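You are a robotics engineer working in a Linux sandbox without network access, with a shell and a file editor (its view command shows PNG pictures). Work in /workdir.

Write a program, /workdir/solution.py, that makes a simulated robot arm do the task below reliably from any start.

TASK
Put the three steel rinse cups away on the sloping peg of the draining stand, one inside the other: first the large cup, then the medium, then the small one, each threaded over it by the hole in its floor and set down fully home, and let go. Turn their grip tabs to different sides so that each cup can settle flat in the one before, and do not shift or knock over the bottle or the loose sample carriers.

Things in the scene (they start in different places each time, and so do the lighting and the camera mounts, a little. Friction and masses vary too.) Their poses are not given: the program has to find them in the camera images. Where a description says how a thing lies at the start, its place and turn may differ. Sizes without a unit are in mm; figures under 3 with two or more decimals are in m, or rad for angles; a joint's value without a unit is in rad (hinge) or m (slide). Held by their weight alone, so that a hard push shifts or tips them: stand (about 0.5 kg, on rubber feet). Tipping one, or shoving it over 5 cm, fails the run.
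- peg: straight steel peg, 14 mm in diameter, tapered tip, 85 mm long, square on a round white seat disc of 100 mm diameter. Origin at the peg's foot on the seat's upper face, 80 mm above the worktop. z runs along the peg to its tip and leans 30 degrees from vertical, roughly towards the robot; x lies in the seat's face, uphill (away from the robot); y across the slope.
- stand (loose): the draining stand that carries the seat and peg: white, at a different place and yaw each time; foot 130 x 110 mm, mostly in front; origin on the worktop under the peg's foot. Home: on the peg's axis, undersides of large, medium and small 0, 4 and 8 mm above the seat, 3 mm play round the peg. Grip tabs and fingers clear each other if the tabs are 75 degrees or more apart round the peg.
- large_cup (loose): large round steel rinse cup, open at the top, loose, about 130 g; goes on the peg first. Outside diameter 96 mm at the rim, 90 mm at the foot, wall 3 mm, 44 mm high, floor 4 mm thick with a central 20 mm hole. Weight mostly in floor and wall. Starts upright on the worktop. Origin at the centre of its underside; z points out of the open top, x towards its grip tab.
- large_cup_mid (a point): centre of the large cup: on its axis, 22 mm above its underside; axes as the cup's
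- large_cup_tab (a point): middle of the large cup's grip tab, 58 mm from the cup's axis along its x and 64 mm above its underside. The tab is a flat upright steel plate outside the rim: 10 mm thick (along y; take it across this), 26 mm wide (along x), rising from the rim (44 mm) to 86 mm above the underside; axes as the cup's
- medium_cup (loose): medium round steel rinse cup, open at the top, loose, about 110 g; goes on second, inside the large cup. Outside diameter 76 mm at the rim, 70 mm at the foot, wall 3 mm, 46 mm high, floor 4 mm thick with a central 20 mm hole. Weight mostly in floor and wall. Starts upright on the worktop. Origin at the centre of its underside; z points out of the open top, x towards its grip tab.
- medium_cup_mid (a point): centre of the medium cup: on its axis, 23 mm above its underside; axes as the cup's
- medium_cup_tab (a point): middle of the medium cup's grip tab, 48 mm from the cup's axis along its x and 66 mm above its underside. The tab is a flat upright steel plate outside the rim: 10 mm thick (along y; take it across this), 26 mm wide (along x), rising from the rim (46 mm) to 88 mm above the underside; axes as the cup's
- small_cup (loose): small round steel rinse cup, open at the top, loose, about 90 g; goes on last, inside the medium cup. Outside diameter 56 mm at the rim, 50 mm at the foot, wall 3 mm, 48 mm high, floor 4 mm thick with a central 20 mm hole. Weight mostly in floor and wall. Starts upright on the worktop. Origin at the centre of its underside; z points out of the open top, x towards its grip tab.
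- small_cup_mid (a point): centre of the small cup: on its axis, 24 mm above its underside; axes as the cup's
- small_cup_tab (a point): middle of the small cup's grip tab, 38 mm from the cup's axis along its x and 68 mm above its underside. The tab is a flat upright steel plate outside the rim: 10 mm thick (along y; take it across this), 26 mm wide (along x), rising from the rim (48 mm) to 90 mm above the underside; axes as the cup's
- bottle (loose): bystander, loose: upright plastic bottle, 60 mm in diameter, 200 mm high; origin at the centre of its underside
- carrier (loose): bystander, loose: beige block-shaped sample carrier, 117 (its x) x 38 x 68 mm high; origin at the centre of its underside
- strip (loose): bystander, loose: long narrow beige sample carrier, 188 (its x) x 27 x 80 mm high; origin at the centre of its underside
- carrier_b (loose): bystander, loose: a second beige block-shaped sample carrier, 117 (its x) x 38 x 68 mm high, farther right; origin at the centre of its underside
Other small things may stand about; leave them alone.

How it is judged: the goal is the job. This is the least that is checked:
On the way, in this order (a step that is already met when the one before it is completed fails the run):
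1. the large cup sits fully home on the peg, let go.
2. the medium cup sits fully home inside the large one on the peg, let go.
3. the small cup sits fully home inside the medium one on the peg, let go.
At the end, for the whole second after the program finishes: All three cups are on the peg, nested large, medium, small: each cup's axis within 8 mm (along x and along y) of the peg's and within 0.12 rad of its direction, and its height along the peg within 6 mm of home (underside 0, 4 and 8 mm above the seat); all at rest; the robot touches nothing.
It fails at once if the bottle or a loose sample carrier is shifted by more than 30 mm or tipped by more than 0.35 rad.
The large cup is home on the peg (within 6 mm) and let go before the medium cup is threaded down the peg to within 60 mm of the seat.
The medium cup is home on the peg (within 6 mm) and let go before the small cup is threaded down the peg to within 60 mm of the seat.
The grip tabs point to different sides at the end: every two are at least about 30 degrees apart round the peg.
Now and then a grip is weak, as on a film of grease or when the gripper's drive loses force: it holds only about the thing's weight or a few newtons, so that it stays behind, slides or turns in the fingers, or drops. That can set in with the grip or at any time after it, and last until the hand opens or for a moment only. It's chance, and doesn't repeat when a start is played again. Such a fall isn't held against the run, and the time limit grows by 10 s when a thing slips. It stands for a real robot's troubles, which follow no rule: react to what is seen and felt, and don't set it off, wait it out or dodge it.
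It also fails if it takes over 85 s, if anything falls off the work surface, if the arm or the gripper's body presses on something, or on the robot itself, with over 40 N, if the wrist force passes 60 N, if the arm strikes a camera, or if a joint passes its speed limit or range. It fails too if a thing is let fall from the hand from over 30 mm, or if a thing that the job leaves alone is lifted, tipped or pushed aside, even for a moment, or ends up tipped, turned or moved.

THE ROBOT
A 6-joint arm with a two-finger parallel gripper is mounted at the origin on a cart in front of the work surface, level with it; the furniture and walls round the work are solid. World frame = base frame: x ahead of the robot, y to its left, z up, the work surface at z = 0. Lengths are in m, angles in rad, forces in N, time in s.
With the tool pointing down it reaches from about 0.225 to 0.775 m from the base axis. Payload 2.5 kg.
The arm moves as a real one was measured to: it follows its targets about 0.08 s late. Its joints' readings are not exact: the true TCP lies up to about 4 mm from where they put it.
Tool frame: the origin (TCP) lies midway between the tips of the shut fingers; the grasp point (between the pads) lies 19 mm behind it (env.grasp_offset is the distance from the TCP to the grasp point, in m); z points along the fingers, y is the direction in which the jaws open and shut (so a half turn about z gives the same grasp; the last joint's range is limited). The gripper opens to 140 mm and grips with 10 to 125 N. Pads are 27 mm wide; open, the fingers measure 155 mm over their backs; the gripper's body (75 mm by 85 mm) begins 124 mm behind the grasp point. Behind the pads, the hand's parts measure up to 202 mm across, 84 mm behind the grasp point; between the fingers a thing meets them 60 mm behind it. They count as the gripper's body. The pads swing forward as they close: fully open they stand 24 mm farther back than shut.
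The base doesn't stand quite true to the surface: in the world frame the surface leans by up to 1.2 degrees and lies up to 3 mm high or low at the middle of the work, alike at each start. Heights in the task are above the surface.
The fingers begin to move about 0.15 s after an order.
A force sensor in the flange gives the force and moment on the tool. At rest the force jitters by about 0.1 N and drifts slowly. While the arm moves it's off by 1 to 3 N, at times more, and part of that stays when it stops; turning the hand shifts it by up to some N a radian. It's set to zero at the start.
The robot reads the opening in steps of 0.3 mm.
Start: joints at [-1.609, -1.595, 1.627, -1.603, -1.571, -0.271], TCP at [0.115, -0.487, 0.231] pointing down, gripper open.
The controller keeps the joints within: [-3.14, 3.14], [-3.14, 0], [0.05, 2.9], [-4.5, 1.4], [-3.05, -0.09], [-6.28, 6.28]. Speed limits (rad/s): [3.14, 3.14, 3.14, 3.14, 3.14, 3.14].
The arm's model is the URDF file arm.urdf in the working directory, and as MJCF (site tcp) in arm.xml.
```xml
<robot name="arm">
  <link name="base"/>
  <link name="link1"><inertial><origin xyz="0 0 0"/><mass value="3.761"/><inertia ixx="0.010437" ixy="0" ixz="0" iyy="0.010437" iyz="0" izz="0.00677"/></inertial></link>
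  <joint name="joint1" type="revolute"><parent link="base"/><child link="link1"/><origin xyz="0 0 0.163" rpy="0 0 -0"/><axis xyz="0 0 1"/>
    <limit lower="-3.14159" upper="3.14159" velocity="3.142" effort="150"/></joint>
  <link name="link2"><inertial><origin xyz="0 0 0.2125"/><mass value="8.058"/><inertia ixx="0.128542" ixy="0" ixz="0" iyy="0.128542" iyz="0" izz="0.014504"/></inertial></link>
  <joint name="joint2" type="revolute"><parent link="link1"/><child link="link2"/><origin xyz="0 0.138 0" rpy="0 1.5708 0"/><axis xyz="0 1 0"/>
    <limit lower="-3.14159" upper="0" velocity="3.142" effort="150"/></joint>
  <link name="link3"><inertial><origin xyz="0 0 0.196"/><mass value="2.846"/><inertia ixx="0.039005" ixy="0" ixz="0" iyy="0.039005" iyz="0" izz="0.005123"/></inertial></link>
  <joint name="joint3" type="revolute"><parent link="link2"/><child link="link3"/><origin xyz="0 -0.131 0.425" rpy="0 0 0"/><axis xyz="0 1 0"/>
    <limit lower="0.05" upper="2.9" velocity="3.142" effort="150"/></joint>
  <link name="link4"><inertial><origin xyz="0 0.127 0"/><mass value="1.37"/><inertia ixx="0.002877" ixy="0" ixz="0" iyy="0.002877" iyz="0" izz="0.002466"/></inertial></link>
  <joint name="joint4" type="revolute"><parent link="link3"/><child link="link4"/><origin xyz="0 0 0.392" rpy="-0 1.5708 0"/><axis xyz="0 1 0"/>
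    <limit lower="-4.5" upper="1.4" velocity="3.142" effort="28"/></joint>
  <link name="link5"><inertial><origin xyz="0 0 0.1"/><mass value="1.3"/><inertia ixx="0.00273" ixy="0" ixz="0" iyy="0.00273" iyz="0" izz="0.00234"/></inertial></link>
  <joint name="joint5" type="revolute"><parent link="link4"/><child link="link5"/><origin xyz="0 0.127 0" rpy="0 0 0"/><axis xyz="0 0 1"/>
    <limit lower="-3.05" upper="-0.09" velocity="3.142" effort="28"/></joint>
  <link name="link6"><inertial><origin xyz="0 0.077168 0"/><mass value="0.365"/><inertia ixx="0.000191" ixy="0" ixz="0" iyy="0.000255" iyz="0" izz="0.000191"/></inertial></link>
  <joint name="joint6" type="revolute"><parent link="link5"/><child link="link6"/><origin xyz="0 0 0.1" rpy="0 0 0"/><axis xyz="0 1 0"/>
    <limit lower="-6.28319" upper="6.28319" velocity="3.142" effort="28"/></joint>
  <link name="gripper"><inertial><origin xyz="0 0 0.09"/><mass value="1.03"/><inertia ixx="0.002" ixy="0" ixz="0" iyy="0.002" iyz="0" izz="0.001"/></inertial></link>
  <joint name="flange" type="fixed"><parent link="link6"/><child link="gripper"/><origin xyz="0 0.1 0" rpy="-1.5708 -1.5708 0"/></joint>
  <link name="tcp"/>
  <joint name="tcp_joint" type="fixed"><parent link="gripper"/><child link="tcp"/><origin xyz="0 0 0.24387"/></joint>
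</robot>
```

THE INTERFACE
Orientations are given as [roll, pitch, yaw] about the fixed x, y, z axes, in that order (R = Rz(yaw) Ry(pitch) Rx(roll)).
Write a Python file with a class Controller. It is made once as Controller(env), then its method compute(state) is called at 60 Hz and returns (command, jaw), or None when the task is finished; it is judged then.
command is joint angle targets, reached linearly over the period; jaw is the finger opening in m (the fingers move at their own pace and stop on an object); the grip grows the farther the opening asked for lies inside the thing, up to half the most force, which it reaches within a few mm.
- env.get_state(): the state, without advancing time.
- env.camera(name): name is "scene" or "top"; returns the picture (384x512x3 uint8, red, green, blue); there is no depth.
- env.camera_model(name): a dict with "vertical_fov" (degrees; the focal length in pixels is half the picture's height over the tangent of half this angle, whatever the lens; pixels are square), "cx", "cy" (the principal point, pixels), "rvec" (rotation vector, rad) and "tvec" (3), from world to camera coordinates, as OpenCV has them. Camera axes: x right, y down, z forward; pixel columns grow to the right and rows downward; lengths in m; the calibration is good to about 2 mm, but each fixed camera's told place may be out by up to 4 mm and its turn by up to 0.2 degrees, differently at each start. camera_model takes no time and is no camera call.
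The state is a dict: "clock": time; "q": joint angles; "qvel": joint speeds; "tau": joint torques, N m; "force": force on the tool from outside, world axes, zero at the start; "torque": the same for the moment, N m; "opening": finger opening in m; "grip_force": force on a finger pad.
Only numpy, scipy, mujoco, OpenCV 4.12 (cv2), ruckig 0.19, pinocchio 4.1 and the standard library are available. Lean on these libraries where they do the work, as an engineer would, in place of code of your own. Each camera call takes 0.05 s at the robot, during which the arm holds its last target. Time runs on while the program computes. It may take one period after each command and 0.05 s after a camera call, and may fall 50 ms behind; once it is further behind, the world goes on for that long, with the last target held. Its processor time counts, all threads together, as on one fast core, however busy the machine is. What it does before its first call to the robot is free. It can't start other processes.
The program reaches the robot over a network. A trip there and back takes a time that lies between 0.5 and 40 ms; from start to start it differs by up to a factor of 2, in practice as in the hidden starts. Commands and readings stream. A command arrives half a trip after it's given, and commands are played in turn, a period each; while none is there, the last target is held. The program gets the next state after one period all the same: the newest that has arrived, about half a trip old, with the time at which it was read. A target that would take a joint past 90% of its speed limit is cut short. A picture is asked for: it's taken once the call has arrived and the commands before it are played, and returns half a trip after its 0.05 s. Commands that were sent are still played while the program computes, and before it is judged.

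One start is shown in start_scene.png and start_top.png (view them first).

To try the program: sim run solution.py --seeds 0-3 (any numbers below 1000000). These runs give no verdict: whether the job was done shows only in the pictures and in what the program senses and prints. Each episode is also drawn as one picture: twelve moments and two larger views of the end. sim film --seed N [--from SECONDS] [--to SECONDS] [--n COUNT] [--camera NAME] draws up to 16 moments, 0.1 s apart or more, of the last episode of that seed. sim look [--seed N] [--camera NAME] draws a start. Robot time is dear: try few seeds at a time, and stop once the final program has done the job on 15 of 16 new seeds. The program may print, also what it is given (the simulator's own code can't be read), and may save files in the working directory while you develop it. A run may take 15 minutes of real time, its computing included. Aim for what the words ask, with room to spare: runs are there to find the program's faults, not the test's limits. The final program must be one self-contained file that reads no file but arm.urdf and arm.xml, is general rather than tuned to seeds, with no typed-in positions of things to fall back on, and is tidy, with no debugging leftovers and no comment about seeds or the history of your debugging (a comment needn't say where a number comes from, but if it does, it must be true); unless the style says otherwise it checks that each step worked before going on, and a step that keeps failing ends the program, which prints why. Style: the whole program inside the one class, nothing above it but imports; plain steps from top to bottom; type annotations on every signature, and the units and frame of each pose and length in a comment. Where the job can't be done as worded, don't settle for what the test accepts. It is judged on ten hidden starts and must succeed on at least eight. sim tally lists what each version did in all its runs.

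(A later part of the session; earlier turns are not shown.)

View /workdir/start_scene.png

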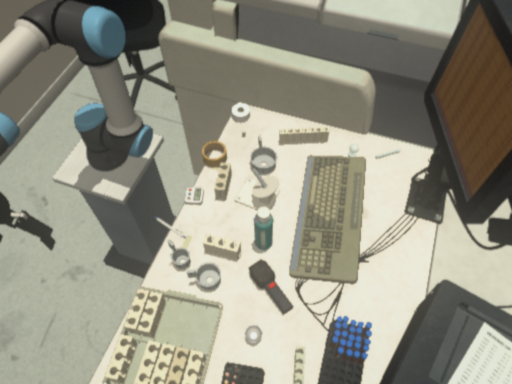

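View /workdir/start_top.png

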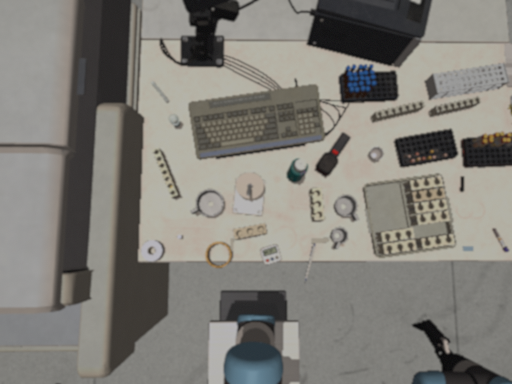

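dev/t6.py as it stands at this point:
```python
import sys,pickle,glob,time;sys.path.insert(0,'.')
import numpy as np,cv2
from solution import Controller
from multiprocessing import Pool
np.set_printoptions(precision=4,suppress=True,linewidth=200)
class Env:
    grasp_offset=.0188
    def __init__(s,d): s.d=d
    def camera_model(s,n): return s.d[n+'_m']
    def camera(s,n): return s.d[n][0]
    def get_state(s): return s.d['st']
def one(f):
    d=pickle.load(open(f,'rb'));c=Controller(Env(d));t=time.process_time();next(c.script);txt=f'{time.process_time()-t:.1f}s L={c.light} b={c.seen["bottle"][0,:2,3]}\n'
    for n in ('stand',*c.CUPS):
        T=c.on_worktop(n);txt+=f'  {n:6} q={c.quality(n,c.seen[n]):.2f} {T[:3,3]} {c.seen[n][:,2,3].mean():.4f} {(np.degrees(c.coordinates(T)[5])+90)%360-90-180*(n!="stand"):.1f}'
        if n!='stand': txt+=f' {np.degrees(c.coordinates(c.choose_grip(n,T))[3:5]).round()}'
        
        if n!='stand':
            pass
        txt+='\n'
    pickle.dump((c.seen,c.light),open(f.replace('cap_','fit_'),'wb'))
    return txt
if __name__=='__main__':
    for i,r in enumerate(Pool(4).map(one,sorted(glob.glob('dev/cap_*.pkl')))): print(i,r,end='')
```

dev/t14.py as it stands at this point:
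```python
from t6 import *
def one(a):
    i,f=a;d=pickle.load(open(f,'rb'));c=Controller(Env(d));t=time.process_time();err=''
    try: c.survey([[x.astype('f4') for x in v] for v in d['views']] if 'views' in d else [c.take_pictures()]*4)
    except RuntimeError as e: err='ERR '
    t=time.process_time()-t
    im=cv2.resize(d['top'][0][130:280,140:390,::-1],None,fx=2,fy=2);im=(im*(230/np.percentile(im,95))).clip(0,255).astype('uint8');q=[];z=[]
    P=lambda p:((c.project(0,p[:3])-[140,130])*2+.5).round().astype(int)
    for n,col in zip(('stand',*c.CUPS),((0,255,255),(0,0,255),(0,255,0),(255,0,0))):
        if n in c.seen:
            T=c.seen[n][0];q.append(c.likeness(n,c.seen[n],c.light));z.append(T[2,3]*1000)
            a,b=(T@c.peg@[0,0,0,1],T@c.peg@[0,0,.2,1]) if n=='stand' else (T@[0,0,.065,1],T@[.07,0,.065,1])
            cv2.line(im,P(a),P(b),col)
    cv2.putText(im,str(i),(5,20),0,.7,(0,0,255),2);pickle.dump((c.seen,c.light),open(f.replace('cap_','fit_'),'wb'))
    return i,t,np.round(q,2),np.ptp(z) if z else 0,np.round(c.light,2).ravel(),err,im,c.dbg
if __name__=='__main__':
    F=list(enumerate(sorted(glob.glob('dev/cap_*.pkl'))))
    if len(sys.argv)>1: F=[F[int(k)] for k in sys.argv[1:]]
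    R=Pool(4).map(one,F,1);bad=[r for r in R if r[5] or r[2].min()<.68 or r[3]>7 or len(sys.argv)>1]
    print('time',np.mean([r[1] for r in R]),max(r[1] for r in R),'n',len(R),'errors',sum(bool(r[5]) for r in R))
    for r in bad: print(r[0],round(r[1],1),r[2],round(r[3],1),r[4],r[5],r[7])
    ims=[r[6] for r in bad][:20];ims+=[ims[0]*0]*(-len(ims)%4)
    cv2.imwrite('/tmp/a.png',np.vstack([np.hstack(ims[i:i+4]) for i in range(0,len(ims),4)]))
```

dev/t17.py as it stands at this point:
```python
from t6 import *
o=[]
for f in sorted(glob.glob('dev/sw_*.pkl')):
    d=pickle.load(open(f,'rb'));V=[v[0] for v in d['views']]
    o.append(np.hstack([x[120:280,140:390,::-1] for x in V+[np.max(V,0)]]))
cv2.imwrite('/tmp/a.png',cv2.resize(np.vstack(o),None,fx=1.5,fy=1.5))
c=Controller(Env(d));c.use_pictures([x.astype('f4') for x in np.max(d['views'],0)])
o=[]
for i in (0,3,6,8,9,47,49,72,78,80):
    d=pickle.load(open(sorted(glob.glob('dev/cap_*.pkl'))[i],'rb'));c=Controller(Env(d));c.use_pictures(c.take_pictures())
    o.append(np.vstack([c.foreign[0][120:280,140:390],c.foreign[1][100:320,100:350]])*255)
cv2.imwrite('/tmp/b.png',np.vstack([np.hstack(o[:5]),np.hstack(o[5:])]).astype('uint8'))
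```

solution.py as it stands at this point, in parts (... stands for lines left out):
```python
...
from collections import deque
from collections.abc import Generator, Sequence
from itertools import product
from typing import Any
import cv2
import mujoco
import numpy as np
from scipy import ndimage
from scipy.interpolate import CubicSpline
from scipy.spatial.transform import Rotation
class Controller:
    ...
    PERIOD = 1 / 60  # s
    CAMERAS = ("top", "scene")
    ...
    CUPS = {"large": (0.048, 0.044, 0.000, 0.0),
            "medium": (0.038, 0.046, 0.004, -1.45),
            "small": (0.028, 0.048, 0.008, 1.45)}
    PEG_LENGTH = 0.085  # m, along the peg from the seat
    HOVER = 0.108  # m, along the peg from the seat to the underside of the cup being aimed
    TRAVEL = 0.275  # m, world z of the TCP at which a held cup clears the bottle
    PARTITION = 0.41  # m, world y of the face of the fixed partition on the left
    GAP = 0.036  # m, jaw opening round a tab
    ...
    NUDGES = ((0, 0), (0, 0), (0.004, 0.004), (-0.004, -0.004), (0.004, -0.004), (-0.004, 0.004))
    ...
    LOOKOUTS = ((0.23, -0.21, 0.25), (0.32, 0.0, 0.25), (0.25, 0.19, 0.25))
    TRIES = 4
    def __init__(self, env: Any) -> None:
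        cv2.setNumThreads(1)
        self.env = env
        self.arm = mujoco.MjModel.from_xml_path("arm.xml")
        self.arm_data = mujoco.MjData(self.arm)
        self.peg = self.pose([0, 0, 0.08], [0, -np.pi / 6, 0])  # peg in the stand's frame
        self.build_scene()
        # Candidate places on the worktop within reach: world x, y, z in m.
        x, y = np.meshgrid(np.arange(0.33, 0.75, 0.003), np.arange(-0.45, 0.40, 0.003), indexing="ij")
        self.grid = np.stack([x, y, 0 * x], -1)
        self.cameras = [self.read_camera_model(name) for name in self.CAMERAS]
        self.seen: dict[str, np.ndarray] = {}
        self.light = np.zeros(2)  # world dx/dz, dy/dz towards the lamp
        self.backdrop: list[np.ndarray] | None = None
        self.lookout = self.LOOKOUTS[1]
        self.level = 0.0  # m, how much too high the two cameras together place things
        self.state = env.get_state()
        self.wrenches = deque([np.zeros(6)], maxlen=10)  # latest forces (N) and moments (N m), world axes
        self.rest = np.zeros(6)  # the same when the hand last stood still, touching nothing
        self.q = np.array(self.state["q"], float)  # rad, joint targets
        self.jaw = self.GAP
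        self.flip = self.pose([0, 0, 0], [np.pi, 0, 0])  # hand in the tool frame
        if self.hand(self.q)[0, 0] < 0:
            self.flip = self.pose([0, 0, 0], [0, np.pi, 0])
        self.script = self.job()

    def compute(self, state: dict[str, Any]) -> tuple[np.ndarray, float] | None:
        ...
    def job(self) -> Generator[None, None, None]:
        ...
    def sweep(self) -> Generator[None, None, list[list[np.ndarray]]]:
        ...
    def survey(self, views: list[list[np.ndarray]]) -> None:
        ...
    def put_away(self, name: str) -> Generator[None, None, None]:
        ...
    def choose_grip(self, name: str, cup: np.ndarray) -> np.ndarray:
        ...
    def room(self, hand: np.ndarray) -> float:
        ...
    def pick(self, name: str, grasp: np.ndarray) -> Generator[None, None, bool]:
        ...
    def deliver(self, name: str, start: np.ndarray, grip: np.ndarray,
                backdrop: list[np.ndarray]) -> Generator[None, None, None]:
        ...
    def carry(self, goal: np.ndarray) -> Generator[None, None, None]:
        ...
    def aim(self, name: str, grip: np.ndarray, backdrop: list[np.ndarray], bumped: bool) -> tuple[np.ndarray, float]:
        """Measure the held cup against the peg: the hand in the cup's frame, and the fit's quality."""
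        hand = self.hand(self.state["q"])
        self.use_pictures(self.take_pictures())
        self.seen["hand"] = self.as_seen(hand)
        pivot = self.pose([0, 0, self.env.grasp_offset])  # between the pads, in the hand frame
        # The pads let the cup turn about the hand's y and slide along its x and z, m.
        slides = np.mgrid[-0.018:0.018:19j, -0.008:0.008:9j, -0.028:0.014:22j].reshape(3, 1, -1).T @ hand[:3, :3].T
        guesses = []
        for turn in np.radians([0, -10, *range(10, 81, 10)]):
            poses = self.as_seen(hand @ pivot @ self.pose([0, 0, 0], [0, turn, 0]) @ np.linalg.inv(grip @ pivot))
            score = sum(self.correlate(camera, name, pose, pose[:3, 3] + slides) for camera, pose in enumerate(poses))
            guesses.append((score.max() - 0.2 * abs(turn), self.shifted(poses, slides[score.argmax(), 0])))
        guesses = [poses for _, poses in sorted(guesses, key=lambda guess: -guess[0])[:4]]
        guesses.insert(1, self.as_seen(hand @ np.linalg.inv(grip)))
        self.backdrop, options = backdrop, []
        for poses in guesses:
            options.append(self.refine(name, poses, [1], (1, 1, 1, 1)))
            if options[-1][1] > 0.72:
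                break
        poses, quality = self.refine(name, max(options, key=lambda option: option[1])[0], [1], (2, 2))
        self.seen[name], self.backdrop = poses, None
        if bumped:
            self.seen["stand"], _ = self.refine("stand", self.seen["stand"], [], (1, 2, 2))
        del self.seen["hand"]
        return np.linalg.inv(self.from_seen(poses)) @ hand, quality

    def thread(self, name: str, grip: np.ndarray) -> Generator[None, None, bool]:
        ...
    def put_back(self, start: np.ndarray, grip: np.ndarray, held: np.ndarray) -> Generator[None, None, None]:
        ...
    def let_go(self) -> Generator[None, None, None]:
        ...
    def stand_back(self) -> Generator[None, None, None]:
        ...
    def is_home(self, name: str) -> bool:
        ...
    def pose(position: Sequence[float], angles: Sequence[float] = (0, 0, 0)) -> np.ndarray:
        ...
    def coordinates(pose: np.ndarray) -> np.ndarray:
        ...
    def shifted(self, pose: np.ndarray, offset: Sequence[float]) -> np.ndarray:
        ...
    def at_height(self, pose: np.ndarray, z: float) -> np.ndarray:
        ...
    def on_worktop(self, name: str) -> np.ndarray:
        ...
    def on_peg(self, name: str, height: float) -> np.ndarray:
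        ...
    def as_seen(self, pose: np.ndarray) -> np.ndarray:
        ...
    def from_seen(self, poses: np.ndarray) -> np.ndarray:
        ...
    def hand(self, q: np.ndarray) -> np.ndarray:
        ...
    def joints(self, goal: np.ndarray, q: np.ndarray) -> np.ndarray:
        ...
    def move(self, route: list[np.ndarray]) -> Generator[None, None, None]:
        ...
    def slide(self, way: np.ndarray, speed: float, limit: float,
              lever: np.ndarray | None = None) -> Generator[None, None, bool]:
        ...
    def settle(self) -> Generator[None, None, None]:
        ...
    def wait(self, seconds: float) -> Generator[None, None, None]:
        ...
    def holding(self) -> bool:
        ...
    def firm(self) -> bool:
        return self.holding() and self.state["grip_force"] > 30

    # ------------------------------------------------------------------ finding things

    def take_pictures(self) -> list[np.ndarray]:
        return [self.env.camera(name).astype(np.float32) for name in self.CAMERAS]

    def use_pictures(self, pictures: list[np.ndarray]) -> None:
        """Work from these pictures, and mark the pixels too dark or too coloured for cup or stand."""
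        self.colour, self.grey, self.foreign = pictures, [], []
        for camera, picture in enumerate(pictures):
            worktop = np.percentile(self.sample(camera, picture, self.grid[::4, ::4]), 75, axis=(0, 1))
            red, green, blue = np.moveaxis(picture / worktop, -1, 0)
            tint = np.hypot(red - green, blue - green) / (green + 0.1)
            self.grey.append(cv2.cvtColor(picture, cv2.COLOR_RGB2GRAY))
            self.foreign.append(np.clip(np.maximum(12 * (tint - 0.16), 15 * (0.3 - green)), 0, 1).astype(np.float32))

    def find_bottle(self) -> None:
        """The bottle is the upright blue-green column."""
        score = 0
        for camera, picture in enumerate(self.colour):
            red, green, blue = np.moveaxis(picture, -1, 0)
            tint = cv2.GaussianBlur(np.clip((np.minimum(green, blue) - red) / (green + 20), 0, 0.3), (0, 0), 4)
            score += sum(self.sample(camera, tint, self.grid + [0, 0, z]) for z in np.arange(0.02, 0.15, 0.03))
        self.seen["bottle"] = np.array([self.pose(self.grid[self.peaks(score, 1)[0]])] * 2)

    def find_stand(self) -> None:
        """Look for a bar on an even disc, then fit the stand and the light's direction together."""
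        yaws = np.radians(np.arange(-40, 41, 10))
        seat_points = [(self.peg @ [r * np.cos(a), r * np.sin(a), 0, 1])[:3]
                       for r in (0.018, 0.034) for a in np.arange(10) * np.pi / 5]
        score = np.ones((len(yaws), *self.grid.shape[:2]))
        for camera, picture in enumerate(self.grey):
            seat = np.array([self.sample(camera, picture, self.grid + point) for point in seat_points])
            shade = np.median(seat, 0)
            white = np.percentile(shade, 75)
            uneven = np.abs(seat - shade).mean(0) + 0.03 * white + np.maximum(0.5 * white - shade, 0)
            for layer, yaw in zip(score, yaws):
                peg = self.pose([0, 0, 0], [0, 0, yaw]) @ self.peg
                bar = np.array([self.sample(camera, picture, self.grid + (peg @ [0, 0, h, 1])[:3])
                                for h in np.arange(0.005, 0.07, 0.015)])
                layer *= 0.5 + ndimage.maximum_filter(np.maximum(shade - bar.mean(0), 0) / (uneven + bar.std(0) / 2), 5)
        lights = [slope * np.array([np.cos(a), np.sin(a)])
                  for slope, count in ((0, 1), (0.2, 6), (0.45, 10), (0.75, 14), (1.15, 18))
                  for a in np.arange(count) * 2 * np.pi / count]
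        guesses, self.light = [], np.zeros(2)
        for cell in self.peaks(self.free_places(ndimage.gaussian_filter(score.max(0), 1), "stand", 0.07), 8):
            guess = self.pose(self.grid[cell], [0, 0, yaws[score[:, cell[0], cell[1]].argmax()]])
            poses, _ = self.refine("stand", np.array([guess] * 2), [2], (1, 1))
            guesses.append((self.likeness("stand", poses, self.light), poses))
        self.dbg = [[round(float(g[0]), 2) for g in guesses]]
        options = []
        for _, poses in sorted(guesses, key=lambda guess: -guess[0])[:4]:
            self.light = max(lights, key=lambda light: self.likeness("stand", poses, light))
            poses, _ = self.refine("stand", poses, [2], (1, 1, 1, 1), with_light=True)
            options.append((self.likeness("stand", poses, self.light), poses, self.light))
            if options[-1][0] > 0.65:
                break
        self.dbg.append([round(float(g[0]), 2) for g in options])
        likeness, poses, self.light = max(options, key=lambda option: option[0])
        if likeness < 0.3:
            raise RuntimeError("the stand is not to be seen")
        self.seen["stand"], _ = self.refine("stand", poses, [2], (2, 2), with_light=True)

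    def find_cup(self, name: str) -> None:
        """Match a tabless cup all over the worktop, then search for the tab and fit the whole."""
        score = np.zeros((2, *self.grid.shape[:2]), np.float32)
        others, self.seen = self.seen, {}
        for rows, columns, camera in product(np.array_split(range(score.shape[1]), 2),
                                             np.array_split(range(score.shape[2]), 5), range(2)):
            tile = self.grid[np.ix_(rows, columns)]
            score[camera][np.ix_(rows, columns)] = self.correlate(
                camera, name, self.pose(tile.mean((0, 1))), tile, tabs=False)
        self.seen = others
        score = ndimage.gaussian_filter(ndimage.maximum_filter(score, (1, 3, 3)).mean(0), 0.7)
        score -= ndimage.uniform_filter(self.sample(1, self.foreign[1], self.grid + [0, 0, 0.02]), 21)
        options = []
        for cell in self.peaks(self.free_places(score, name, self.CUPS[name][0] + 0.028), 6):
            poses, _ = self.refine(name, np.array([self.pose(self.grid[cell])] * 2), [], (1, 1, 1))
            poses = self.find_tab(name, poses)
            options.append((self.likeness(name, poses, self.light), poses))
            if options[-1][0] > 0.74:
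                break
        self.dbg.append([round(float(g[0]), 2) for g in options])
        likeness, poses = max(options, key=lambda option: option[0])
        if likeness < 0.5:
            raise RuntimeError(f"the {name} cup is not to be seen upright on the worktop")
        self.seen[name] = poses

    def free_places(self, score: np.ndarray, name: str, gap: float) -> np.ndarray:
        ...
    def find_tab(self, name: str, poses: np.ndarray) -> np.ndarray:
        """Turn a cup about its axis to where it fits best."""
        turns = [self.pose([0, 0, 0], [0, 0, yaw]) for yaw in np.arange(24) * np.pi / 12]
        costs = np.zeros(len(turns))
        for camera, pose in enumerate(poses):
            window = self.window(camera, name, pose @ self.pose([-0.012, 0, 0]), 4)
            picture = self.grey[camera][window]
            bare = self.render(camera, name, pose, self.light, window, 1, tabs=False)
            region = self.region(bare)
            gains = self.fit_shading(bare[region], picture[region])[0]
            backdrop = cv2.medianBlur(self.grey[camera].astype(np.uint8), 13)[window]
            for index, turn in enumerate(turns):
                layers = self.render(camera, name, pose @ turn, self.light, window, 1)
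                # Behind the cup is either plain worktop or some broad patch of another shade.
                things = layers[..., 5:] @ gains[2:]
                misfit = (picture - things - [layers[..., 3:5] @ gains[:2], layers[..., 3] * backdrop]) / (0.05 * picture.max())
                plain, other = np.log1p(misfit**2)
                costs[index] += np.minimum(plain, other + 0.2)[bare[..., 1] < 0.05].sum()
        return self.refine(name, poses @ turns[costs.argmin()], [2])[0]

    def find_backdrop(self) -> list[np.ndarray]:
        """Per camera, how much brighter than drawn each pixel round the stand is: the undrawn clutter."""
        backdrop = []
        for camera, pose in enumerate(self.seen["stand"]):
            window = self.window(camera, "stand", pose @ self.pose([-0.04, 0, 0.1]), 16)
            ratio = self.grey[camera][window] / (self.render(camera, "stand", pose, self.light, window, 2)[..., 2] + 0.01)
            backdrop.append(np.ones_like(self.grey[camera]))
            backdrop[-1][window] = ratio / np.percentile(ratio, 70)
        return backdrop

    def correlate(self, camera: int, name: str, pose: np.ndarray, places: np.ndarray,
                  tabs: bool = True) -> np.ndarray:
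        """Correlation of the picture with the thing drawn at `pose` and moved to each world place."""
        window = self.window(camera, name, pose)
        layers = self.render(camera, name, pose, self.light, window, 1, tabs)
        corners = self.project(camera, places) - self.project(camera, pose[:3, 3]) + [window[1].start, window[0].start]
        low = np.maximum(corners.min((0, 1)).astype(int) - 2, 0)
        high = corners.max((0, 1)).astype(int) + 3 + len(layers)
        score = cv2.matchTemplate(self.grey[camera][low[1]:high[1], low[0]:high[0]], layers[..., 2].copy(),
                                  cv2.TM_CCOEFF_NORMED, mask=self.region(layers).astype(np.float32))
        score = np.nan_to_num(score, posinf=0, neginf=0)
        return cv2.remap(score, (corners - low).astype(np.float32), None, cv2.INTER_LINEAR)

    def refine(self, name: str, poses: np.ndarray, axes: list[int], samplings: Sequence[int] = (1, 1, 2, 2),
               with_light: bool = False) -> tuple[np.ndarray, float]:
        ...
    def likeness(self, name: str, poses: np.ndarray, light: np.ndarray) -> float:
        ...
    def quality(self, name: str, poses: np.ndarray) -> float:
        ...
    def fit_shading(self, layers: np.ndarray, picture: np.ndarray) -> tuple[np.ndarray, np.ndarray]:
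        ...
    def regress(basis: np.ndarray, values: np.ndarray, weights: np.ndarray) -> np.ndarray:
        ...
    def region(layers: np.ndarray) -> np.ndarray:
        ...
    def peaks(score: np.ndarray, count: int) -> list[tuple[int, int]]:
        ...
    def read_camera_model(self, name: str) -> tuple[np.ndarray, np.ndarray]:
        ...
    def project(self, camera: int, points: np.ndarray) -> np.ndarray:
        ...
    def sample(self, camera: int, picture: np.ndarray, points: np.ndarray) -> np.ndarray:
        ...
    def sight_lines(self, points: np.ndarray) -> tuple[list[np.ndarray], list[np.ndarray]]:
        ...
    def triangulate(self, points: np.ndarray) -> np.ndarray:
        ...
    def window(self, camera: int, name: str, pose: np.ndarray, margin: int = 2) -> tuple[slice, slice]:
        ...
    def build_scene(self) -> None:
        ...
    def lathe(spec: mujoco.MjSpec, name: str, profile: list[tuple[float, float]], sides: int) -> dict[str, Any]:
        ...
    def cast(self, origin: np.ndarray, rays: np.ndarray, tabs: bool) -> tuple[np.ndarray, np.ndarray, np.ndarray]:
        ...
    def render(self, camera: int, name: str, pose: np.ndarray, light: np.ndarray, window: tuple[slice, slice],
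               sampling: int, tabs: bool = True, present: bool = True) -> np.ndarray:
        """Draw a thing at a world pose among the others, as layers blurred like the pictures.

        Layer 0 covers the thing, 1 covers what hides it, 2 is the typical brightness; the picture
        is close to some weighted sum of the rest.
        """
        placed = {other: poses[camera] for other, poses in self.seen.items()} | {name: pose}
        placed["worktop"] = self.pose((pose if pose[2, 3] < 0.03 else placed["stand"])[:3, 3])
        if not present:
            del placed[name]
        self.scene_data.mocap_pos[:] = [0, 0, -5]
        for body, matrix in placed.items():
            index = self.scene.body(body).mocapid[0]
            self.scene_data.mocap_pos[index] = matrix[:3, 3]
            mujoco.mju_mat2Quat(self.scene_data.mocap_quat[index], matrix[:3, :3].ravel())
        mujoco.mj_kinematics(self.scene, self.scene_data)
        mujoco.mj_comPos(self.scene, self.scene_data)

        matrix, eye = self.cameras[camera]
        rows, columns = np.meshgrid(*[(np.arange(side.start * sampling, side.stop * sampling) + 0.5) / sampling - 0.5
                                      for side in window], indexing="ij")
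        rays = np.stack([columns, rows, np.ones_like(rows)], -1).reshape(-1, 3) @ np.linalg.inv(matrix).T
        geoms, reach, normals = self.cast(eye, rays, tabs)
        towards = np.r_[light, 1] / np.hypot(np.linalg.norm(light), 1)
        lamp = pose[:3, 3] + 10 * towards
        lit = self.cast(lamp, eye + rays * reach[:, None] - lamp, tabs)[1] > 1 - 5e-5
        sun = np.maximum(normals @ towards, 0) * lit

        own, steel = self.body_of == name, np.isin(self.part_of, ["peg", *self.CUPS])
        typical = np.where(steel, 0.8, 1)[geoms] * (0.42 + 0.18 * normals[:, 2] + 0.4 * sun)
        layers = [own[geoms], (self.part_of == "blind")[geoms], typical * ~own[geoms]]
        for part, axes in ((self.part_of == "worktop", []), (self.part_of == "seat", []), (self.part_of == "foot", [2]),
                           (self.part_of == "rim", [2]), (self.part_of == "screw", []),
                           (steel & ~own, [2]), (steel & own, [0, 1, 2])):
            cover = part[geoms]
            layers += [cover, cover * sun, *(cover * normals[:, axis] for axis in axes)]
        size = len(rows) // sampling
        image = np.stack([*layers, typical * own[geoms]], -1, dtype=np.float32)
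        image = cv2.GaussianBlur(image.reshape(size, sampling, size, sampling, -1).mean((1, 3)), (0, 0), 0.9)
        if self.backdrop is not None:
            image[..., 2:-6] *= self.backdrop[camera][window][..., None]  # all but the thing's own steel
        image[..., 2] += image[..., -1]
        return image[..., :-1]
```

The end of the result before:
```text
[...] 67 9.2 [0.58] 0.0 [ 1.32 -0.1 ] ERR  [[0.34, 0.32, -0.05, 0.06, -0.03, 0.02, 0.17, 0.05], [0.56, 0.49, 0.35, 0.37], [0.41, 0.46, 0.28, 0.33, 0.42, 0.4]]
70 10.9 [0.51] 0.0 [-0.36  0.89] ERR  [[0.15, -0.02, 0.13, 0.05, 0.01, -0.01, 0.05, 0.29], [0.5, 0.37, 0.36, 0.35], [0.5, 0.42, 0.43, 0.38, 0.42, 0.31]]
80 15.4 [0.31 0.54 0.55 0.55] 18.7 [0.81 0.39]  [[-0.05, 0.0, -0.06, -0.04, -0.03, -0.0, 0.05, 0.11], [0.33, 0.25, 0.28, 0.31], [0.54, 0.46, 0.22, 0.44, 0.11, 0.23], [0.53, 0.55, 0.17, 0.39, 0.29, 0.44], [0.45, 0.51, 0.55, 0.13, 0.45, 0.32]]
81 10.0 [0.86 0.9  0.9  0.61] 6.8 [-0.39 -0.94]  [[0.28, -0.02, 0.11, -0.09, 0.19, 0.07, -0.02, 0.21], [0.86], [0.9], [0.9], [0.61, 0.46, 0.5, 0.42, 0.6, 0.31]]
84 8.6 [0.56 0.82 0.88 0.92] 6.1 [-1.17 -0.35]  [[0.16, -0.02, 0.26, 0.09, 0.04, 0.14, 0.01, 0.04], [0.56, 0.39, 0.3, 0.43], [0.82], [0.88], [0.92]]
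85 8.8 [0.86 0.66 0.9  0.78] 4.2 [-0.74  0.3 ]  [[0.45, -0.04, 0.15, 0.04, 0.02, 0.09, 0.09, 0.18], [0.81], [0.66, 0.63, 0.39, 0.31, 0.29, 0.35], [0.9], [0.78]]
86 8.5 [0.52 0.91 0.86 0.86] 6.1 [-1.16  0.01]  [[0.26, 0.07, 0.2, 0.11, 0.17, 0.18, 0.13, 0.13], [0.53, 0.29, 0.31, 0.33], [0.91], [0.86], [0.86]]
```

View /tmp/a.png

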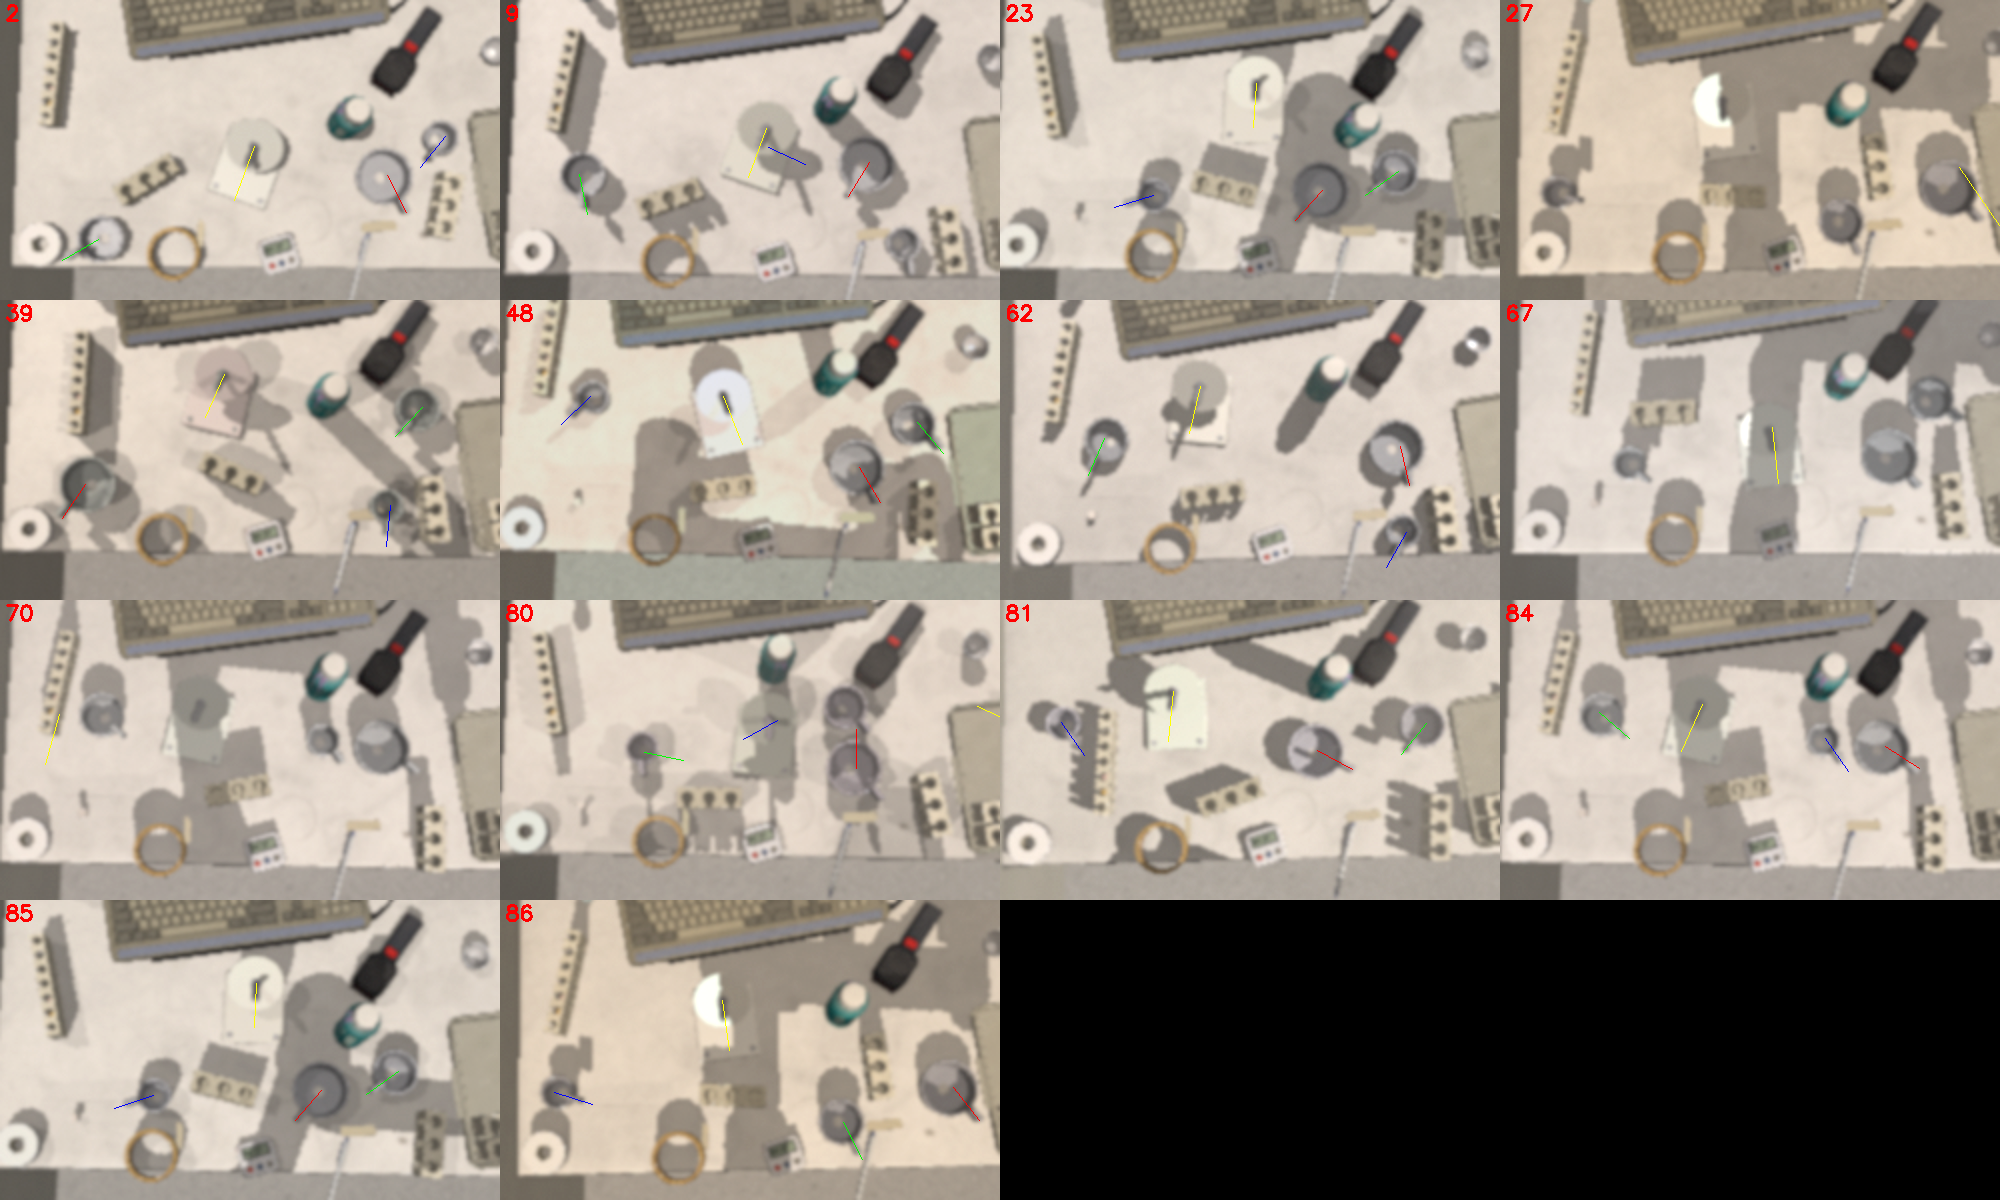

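```bash
cd /workdir; python - <<'E'
s=open('solution.py').read()
def between(a,b,new):
    global s
    i=s.index(a);j=s.index(b,i);s=s[:i]+new+s[j:]
def rep(a,b):
    global s
    assert a in s,a
    s=s.replace(a,b)
between('    def use_pictures(','    def find_bottle','''    def use_pictures(self, pictures: list[np.ndarray]) -> None:
        """Work from these pictures; mark what is too dark or coloured for cup or stand, and broad dark ground."""
        self.colour, self.grey, self.foreign, self.backdrop = pictures, [], [], []
        for camera, picture in enumerate(pictures):
            worktop = np.percentile(self.sample(camera, picture, self.grid[::4, ::4]), 75, axis=(0, 1))
            red, green, blue = np.moveaxis(picture / worktop.astype(np.float32), -1, 0)
            tint = np.hypot(red - green, blue - green) / (green + 0.1)
            self.grey.append(cv2.cvtColor(picture, cv2.COLOR_RGB2GRAY))
            self.foreign.append(np.clip(np.maximum(12 * (tint - 0.16), 15 * (0.3 - green)), 0, 1))
            self.backdrop.append(np.minimum(cv2.morphologyEx(green, cv2.MORPH_CLOSE, np.ones((37, 37))), 1))

''')
rep("        self.backdrop: list[np.ndarray] | None = None\n","")
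rep('''            backdrop.append(np.ones_like(self.grey[camera]))
            backdrop[-1][window] = ratio''','''            backdrop.append(self.backdrop[camera].copy())
            backdrop[-1][window] *= ratio''')
rep("self.seen[name], self.backdrop = poses, None","self.seen[name], self.backdrop = poses, plain")
rep("        self.backdrop, options = backdrop, []","        plain, self.backdrop, options = self.backdrop, backdrop, []")
rep("if self.backdrop is not None:","if backdrop:")
rep("tabs: bool = True, present: bool = True)","tabs: bool = True, present: bool = True, backdrop: bool = True)")
rep("layers = self.render(camera, name, pose, self.light, window, 1, tabs)","layers = self.render(camera, name, pose, self.light, window, 1, tabs, backdrop=False)")
rep("layers[..., 3] * backdrop]","layers[..., 3] * patches]")
rep("backdrop = cv2.medianBlur(self.grey[camera].astype(np.uint8), 13)[window]","patches = (cv2.medianBlur(self.grey[camera].clip(0, 255).astype(np.uint8), 13) / self.backdrop[camera])[window]")
rep("options.append((self.likeness(name, poses, self.light), poses))\n            if options[-1][0] > 0.74:","options.append(((self.likeness(name, poses, self.light) + self.quality(name, poses)) / 2, poses))\n            if options[-1][0] > 0.7:")
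between("        for camera, picture in enumerate(self.grey):\n            seat =","        lights = [","""        for camera, picture in enumerate(self.grey):
            seat = np.array([self.sample(camera, picture, self.grid + point) for point in seat_points])
            shade = np.median(seat, 0)
            white = np.percentile(shade, 75)
            uneven = np.abs(seat - shade).mean(0) + 0.03 * white + np.maximum(0.5 * white - shade, 0)
            for layer, yaw in zip(score, yaws):
                peg = self.pose([0, 0, 0], [0, 0, yaw]) @ self.peg
                bar = np.array([self.sample(camera, picture, self.grid + (peg @ [0, 0, h, 1])[:3])
                                for h in np.arange(0.005, 0.07, 0.015)])
                layer *= 0.5 + ndimage.maximum_filter(np.abs(shade - bar.mean(0)) / (uneven + bar.std(0) / 2), 5)
""")
rep("        guesses, self.light = [], np.zeros(2)\n","        guesses, self.light = [], np.zeros(2);self.sc=score\n")
open('solution.py','w').write(s)
E
cat > dev/t18.py <<'E'
from t6 import *
from scipy import ndimage
d=pickle.load(open(sorted(glob.glob('dev/cap_*.pkl'))[80],'rb'));c=Controller(Env(d));c.use_pictures(c.take_pictures());c.find_bottle()
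try:c.find_stand()
except Exception as e:print(e)
b=ndimage.gaussian_filter(c.sc.max(0),1);print([(c.grid[p][:2].round(3).tolist(),round(b[p],1)) for p in c.peaks(b,30)],c.dbg,c.seen)
cv2.imwrite('/tmp/b.png',np.hstack([cv2.resize(d['top'][0][160:240,240:320,::-1],None,fx=9,fy=9,interpolation=2),cv2.resize(d['scene'][0][170:250,210:290,::-1],None,fx=9,fy=9,interpolation=2)]))
E
export OMP_NUM_THREADS=1; python dev/t18.py; python dev/t14.py
```

View /tmp/b.png

```text
[([0.417, -0.252], np.float64(8.1)), ([0.45, 0.24], np.float64(6.7)), ([0.498, -0.063], np.float64(6.6)), ([0.621, 0.291], np.float64(5.8)), ([0.693, 0.303], np.float64(5.6)), ([0.411, 0.309], np.float64(5.5)), ([0.522, -0.111], np.float64(5.0)), ([0.729, -0.117], np.float64(4.9)), ([0.465, 0.069], np.float64(4.8)), ([0.441, -0.312], np.float64(4.6)), ([0.51, -0.321], np.float64(4.6)), ([0.687, -0.102], np.float64(4.4)), ([0.39, -0.018], np.float64(4.2)), ([0.558, -0.033], np.float64(4.1)), ([0.468, 0.03], np.float64(4.0)), ([0.504, 0.114], np.float64(4.0)), ([0.636, -0.423], np.float64(4.0)), ([0.456, -0.003], np.float64(3.9)), ([0.585, 0.099], np.float64(3.8)), ([0.435, -0.075], np.float64(3.8)), ([0.552, 0.129], np.float64(3.8)), ([0.405, 0.165], np.float64(3.7)), ([0.408, -0.36], np.float64(3.7)), ([0.414, -0.408], np.float64(3.6)), ([0.51, -0.219], np.float64(3.5)), ([0.615, -0.237], np.float64(3.5)), ([0.708, -0.054], np.float64(3.5)), ([0.453, -0.42], np.float64(3.4)), ([0.411, 0.033], np.float64(3.4)), ([0.414, -0.447], np.float64(3.4))] [[0.15, 0.42, 0.27, 0.26, 0.18, 0.46, 0.15, 0.05], [0.66]] {'bottle': array([[[ 1.   ,  0.   ,  0.   ,  0.711],
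        [ 0.   ,  1.   ,  0.   , -0.075],
        [ 0.   ,  0.   ,  1.   ,  0.   ],
        [ 0.   ,  0.   ,  0.   ,  1.   ]],

       [[ 1.   ,  0.   ,  0.   ,  0.711],
        [ 0.   ,  1.   ,  0.   , -0.075],
        [ 0.   ,  0.   ,  1.   ,  0.   ],
        [ 0.   ,  0.   ,  0.   ,  1.   ]]]), 'stand': array([[[ 0.9997, -0.0251,  0.    ,  0.4096],
        [ 0.0251,  0.9997,  0.    ,  0.2995],
        [ 0.    ,  0.    ,  1.    ,  0.0131],
        [ 0.    ,  0.    ,  0.    ,  1.    ]],

       [[ 0.9997, -0.0251,  0.    ,  0.4198],
        [ 0.0251,  0.9997,  0.    ,  0.3048],
        [ 0.    ,  0.    ,  1.    ,  0.0139],
        [ 0.    ,  0.    ,  0.    ,  1.    ]]])}
time 8.063704358080459 24.939915512999995 n 87 errors 1
23 14.6 [0.77 0.69 0.64 0.65] 5.5 [-0.73  0.27]  [[0.46, 0.11, 0.17, 0.14, -0.1, 0.1, 0.28, 0.17], [0.74], [0.73], [0.65, 0.47, 0.44, 0.43, 0.44, 0.29], [0.62, 0.56, 0.53, 0.5, 0.39, 0.38]]
27 24.9 [0.47 0.46 0.64 0.64] 23.4 [0.72 0.65]  [[-0.03, 0.12, 0.34, 0.07, 0.03, 0.38, 0.2, -0.24], [0.46, 0.41, 0.28, 0.28], [0.53, 0.4, 0.34, 0.46, 0.35, 0.32], [0.6, 0.67, 0.47, 0.51, 0.21, 0.55], [0.65, 0.62, 0.38, 0.52, 0.36, 0.51]]
39 6.9 [0.84 0.76 0.76 0.75] 8.1 [0.8  0.84]  [[0.45, 0.23, 0.28, 0.15, 0.09, 0.23, 0.07, 0.16], [0.83], [0.73], [0.73], [0.71]]
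48 15.9 [0.69 0.61 0.82 0.89] 2.0 [-0.65 -0.21]  [[0.38, 0.39, -0.03, 0.22, 0.38, 0.25, 0.42, -0.05], [0.57, 0.44, 0.39, 0.69], [0.59, 0.53, 0.4, 0.37, 0.28, 0.33], [0.79], [0.86]]
56 13.1 [0.52 0.78 0.74 0.69] 3.2 [0.73 0.41]  [[0.22, 0.28, 0.34, 0.2, 0.31, 0.43, 0.14, 0.12], [0.58, 0.48, 0.51, 0.41], [0.76], [0.72], [0.64, 0.18, 0.5, 0.57, 0.44, 0.6]]
57 23.7 [0.51 0.71 0.52 0.72] 22.8 [ 0.75 -0.64]  [[0.12, 0.08, 0.27, 0.32, 0.27, 0.23, 0.17, 0.17], [0.46, 0.48, 0.5, 0.47], [0.69, 0.32, 0.47, 0.51, 0.58, 0.41], [0.49, 0.56, 0.51, 0.41, 0.54, 0.42], [0.68, 0.43, 0.57, 0.44, 0.51, 0.46]]
62 10.9 [0.91 0.9  0.93 0.64] 5.7 [ 0.49 -0.33]  [[0.39, 0.1, 0.25, 0.35, 0.16, 0.15, 0.17, 0.39], [0.47, 0.89], [0.88], [0.91], [0.63, 0.24, 0.43, 0.54, 0.49, 0.42]]
67 16.1 [0.63 0.61 0.63 0.69] 25.7 [ 1.32 -0.1 ]  [[0.34, 0.32, -0.13, 0.0, 0.28, 0.22, 0.31, 0.11], [0.56, 0.48, 0.44, 0.56], [0.45, 0.47, 0.7], [0.51, 0.54, 0.44, 0.61, 0.59, 0.35], [0.7]]
70 23.7 [0.55 0.48 0.58 0.71] 20.1 [ 1.14 -0.38]  [[0.18, 0.05, 0.28, 0.25, -0.01, 0.28, 0.32, 0.13], [0.52, 0.5, 0.59, 0.56], [0.51, 0.39, 0.44, 0.47, 0.44, 0.36], [0.57, 0.6, 0.23, 0.57, 0.42, 0.44], [0.7, 0.41, 0.54, 0.61, 0.48, 0.6]]
78 9.5 [0.66] 0.0 [-0.57  0.3 ] ERR  [[0.26, 0.14, 0.21, 0.22, 0.19, 0.01, 0.47, 0.16], [0.66], [0.4, 0.46, 0.49, 0.29, 0.46, 0.29]]
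80 16.8 [0.66 0.62 0.63 0.84] 18.7 [ 1.27 -0.39]  [[0.15, 0.42, 0.27, 0.26, 0.18, 0.46, 0.15, 0.05], [0.66], [0.6, 0.47, 0.38, 0.44, 0.39, 0.24], [0.6, 0.57, 0.51, 0.47, 0.1, 0.24], [0.8]]
81 11.2 [0.87 0.9  0.9  0.76] 21.6 [-0.39 -0.94]  [[0.29, 0.27, 0.14, 0.02, 0.09, 0.19, 0.26, 0.39], [0.4, 0.86], [0.89], [0.89], [0.6, 0.67, 0.48, 0.52, 0.55, 0.31]]
84 24.4 [0.6  0.52 0.61 0.68] 6.9 [0.72 0.96]  [[0.16, 0.25, 0.39, 0.25, 0.26, 0.26, 0.31, 0.13], [0.43, 0.52, 0.57, 0.55], [0.39, 0.51, 0.33, 0.54, 0.44, 0.36], [0.64, 0.25, 0.38, 0.55, 0.5, 0.61], [0.7, 0.64, 0.09, 0.35, 0.45, 0.66]]
85 15.9 [0.86 0.62 0.52 0.78] 12.3 [-0.74  0.31]  [[0.5, 0.23, 0.17, 0.14, 0.31, 0.09, 0.33, 0.42], [0.82], [0.65, 0.65, 0.36, 0.33, 0.44, 0.41], [0.46, 0.48, 0.42, 0.44, 0.35, 0.52], [0.76]]
86 9.2 [0.52 0.92 0.89 0.85] 6.1 [-1.16  0.01]  [[0.27, 0.27, 0.16, 0.2, 0.28, 0.07, 0.35, 0.17], [0.45, 0.28, 0.52, 0.32], [0.91], [0.87], [0.83]]
```

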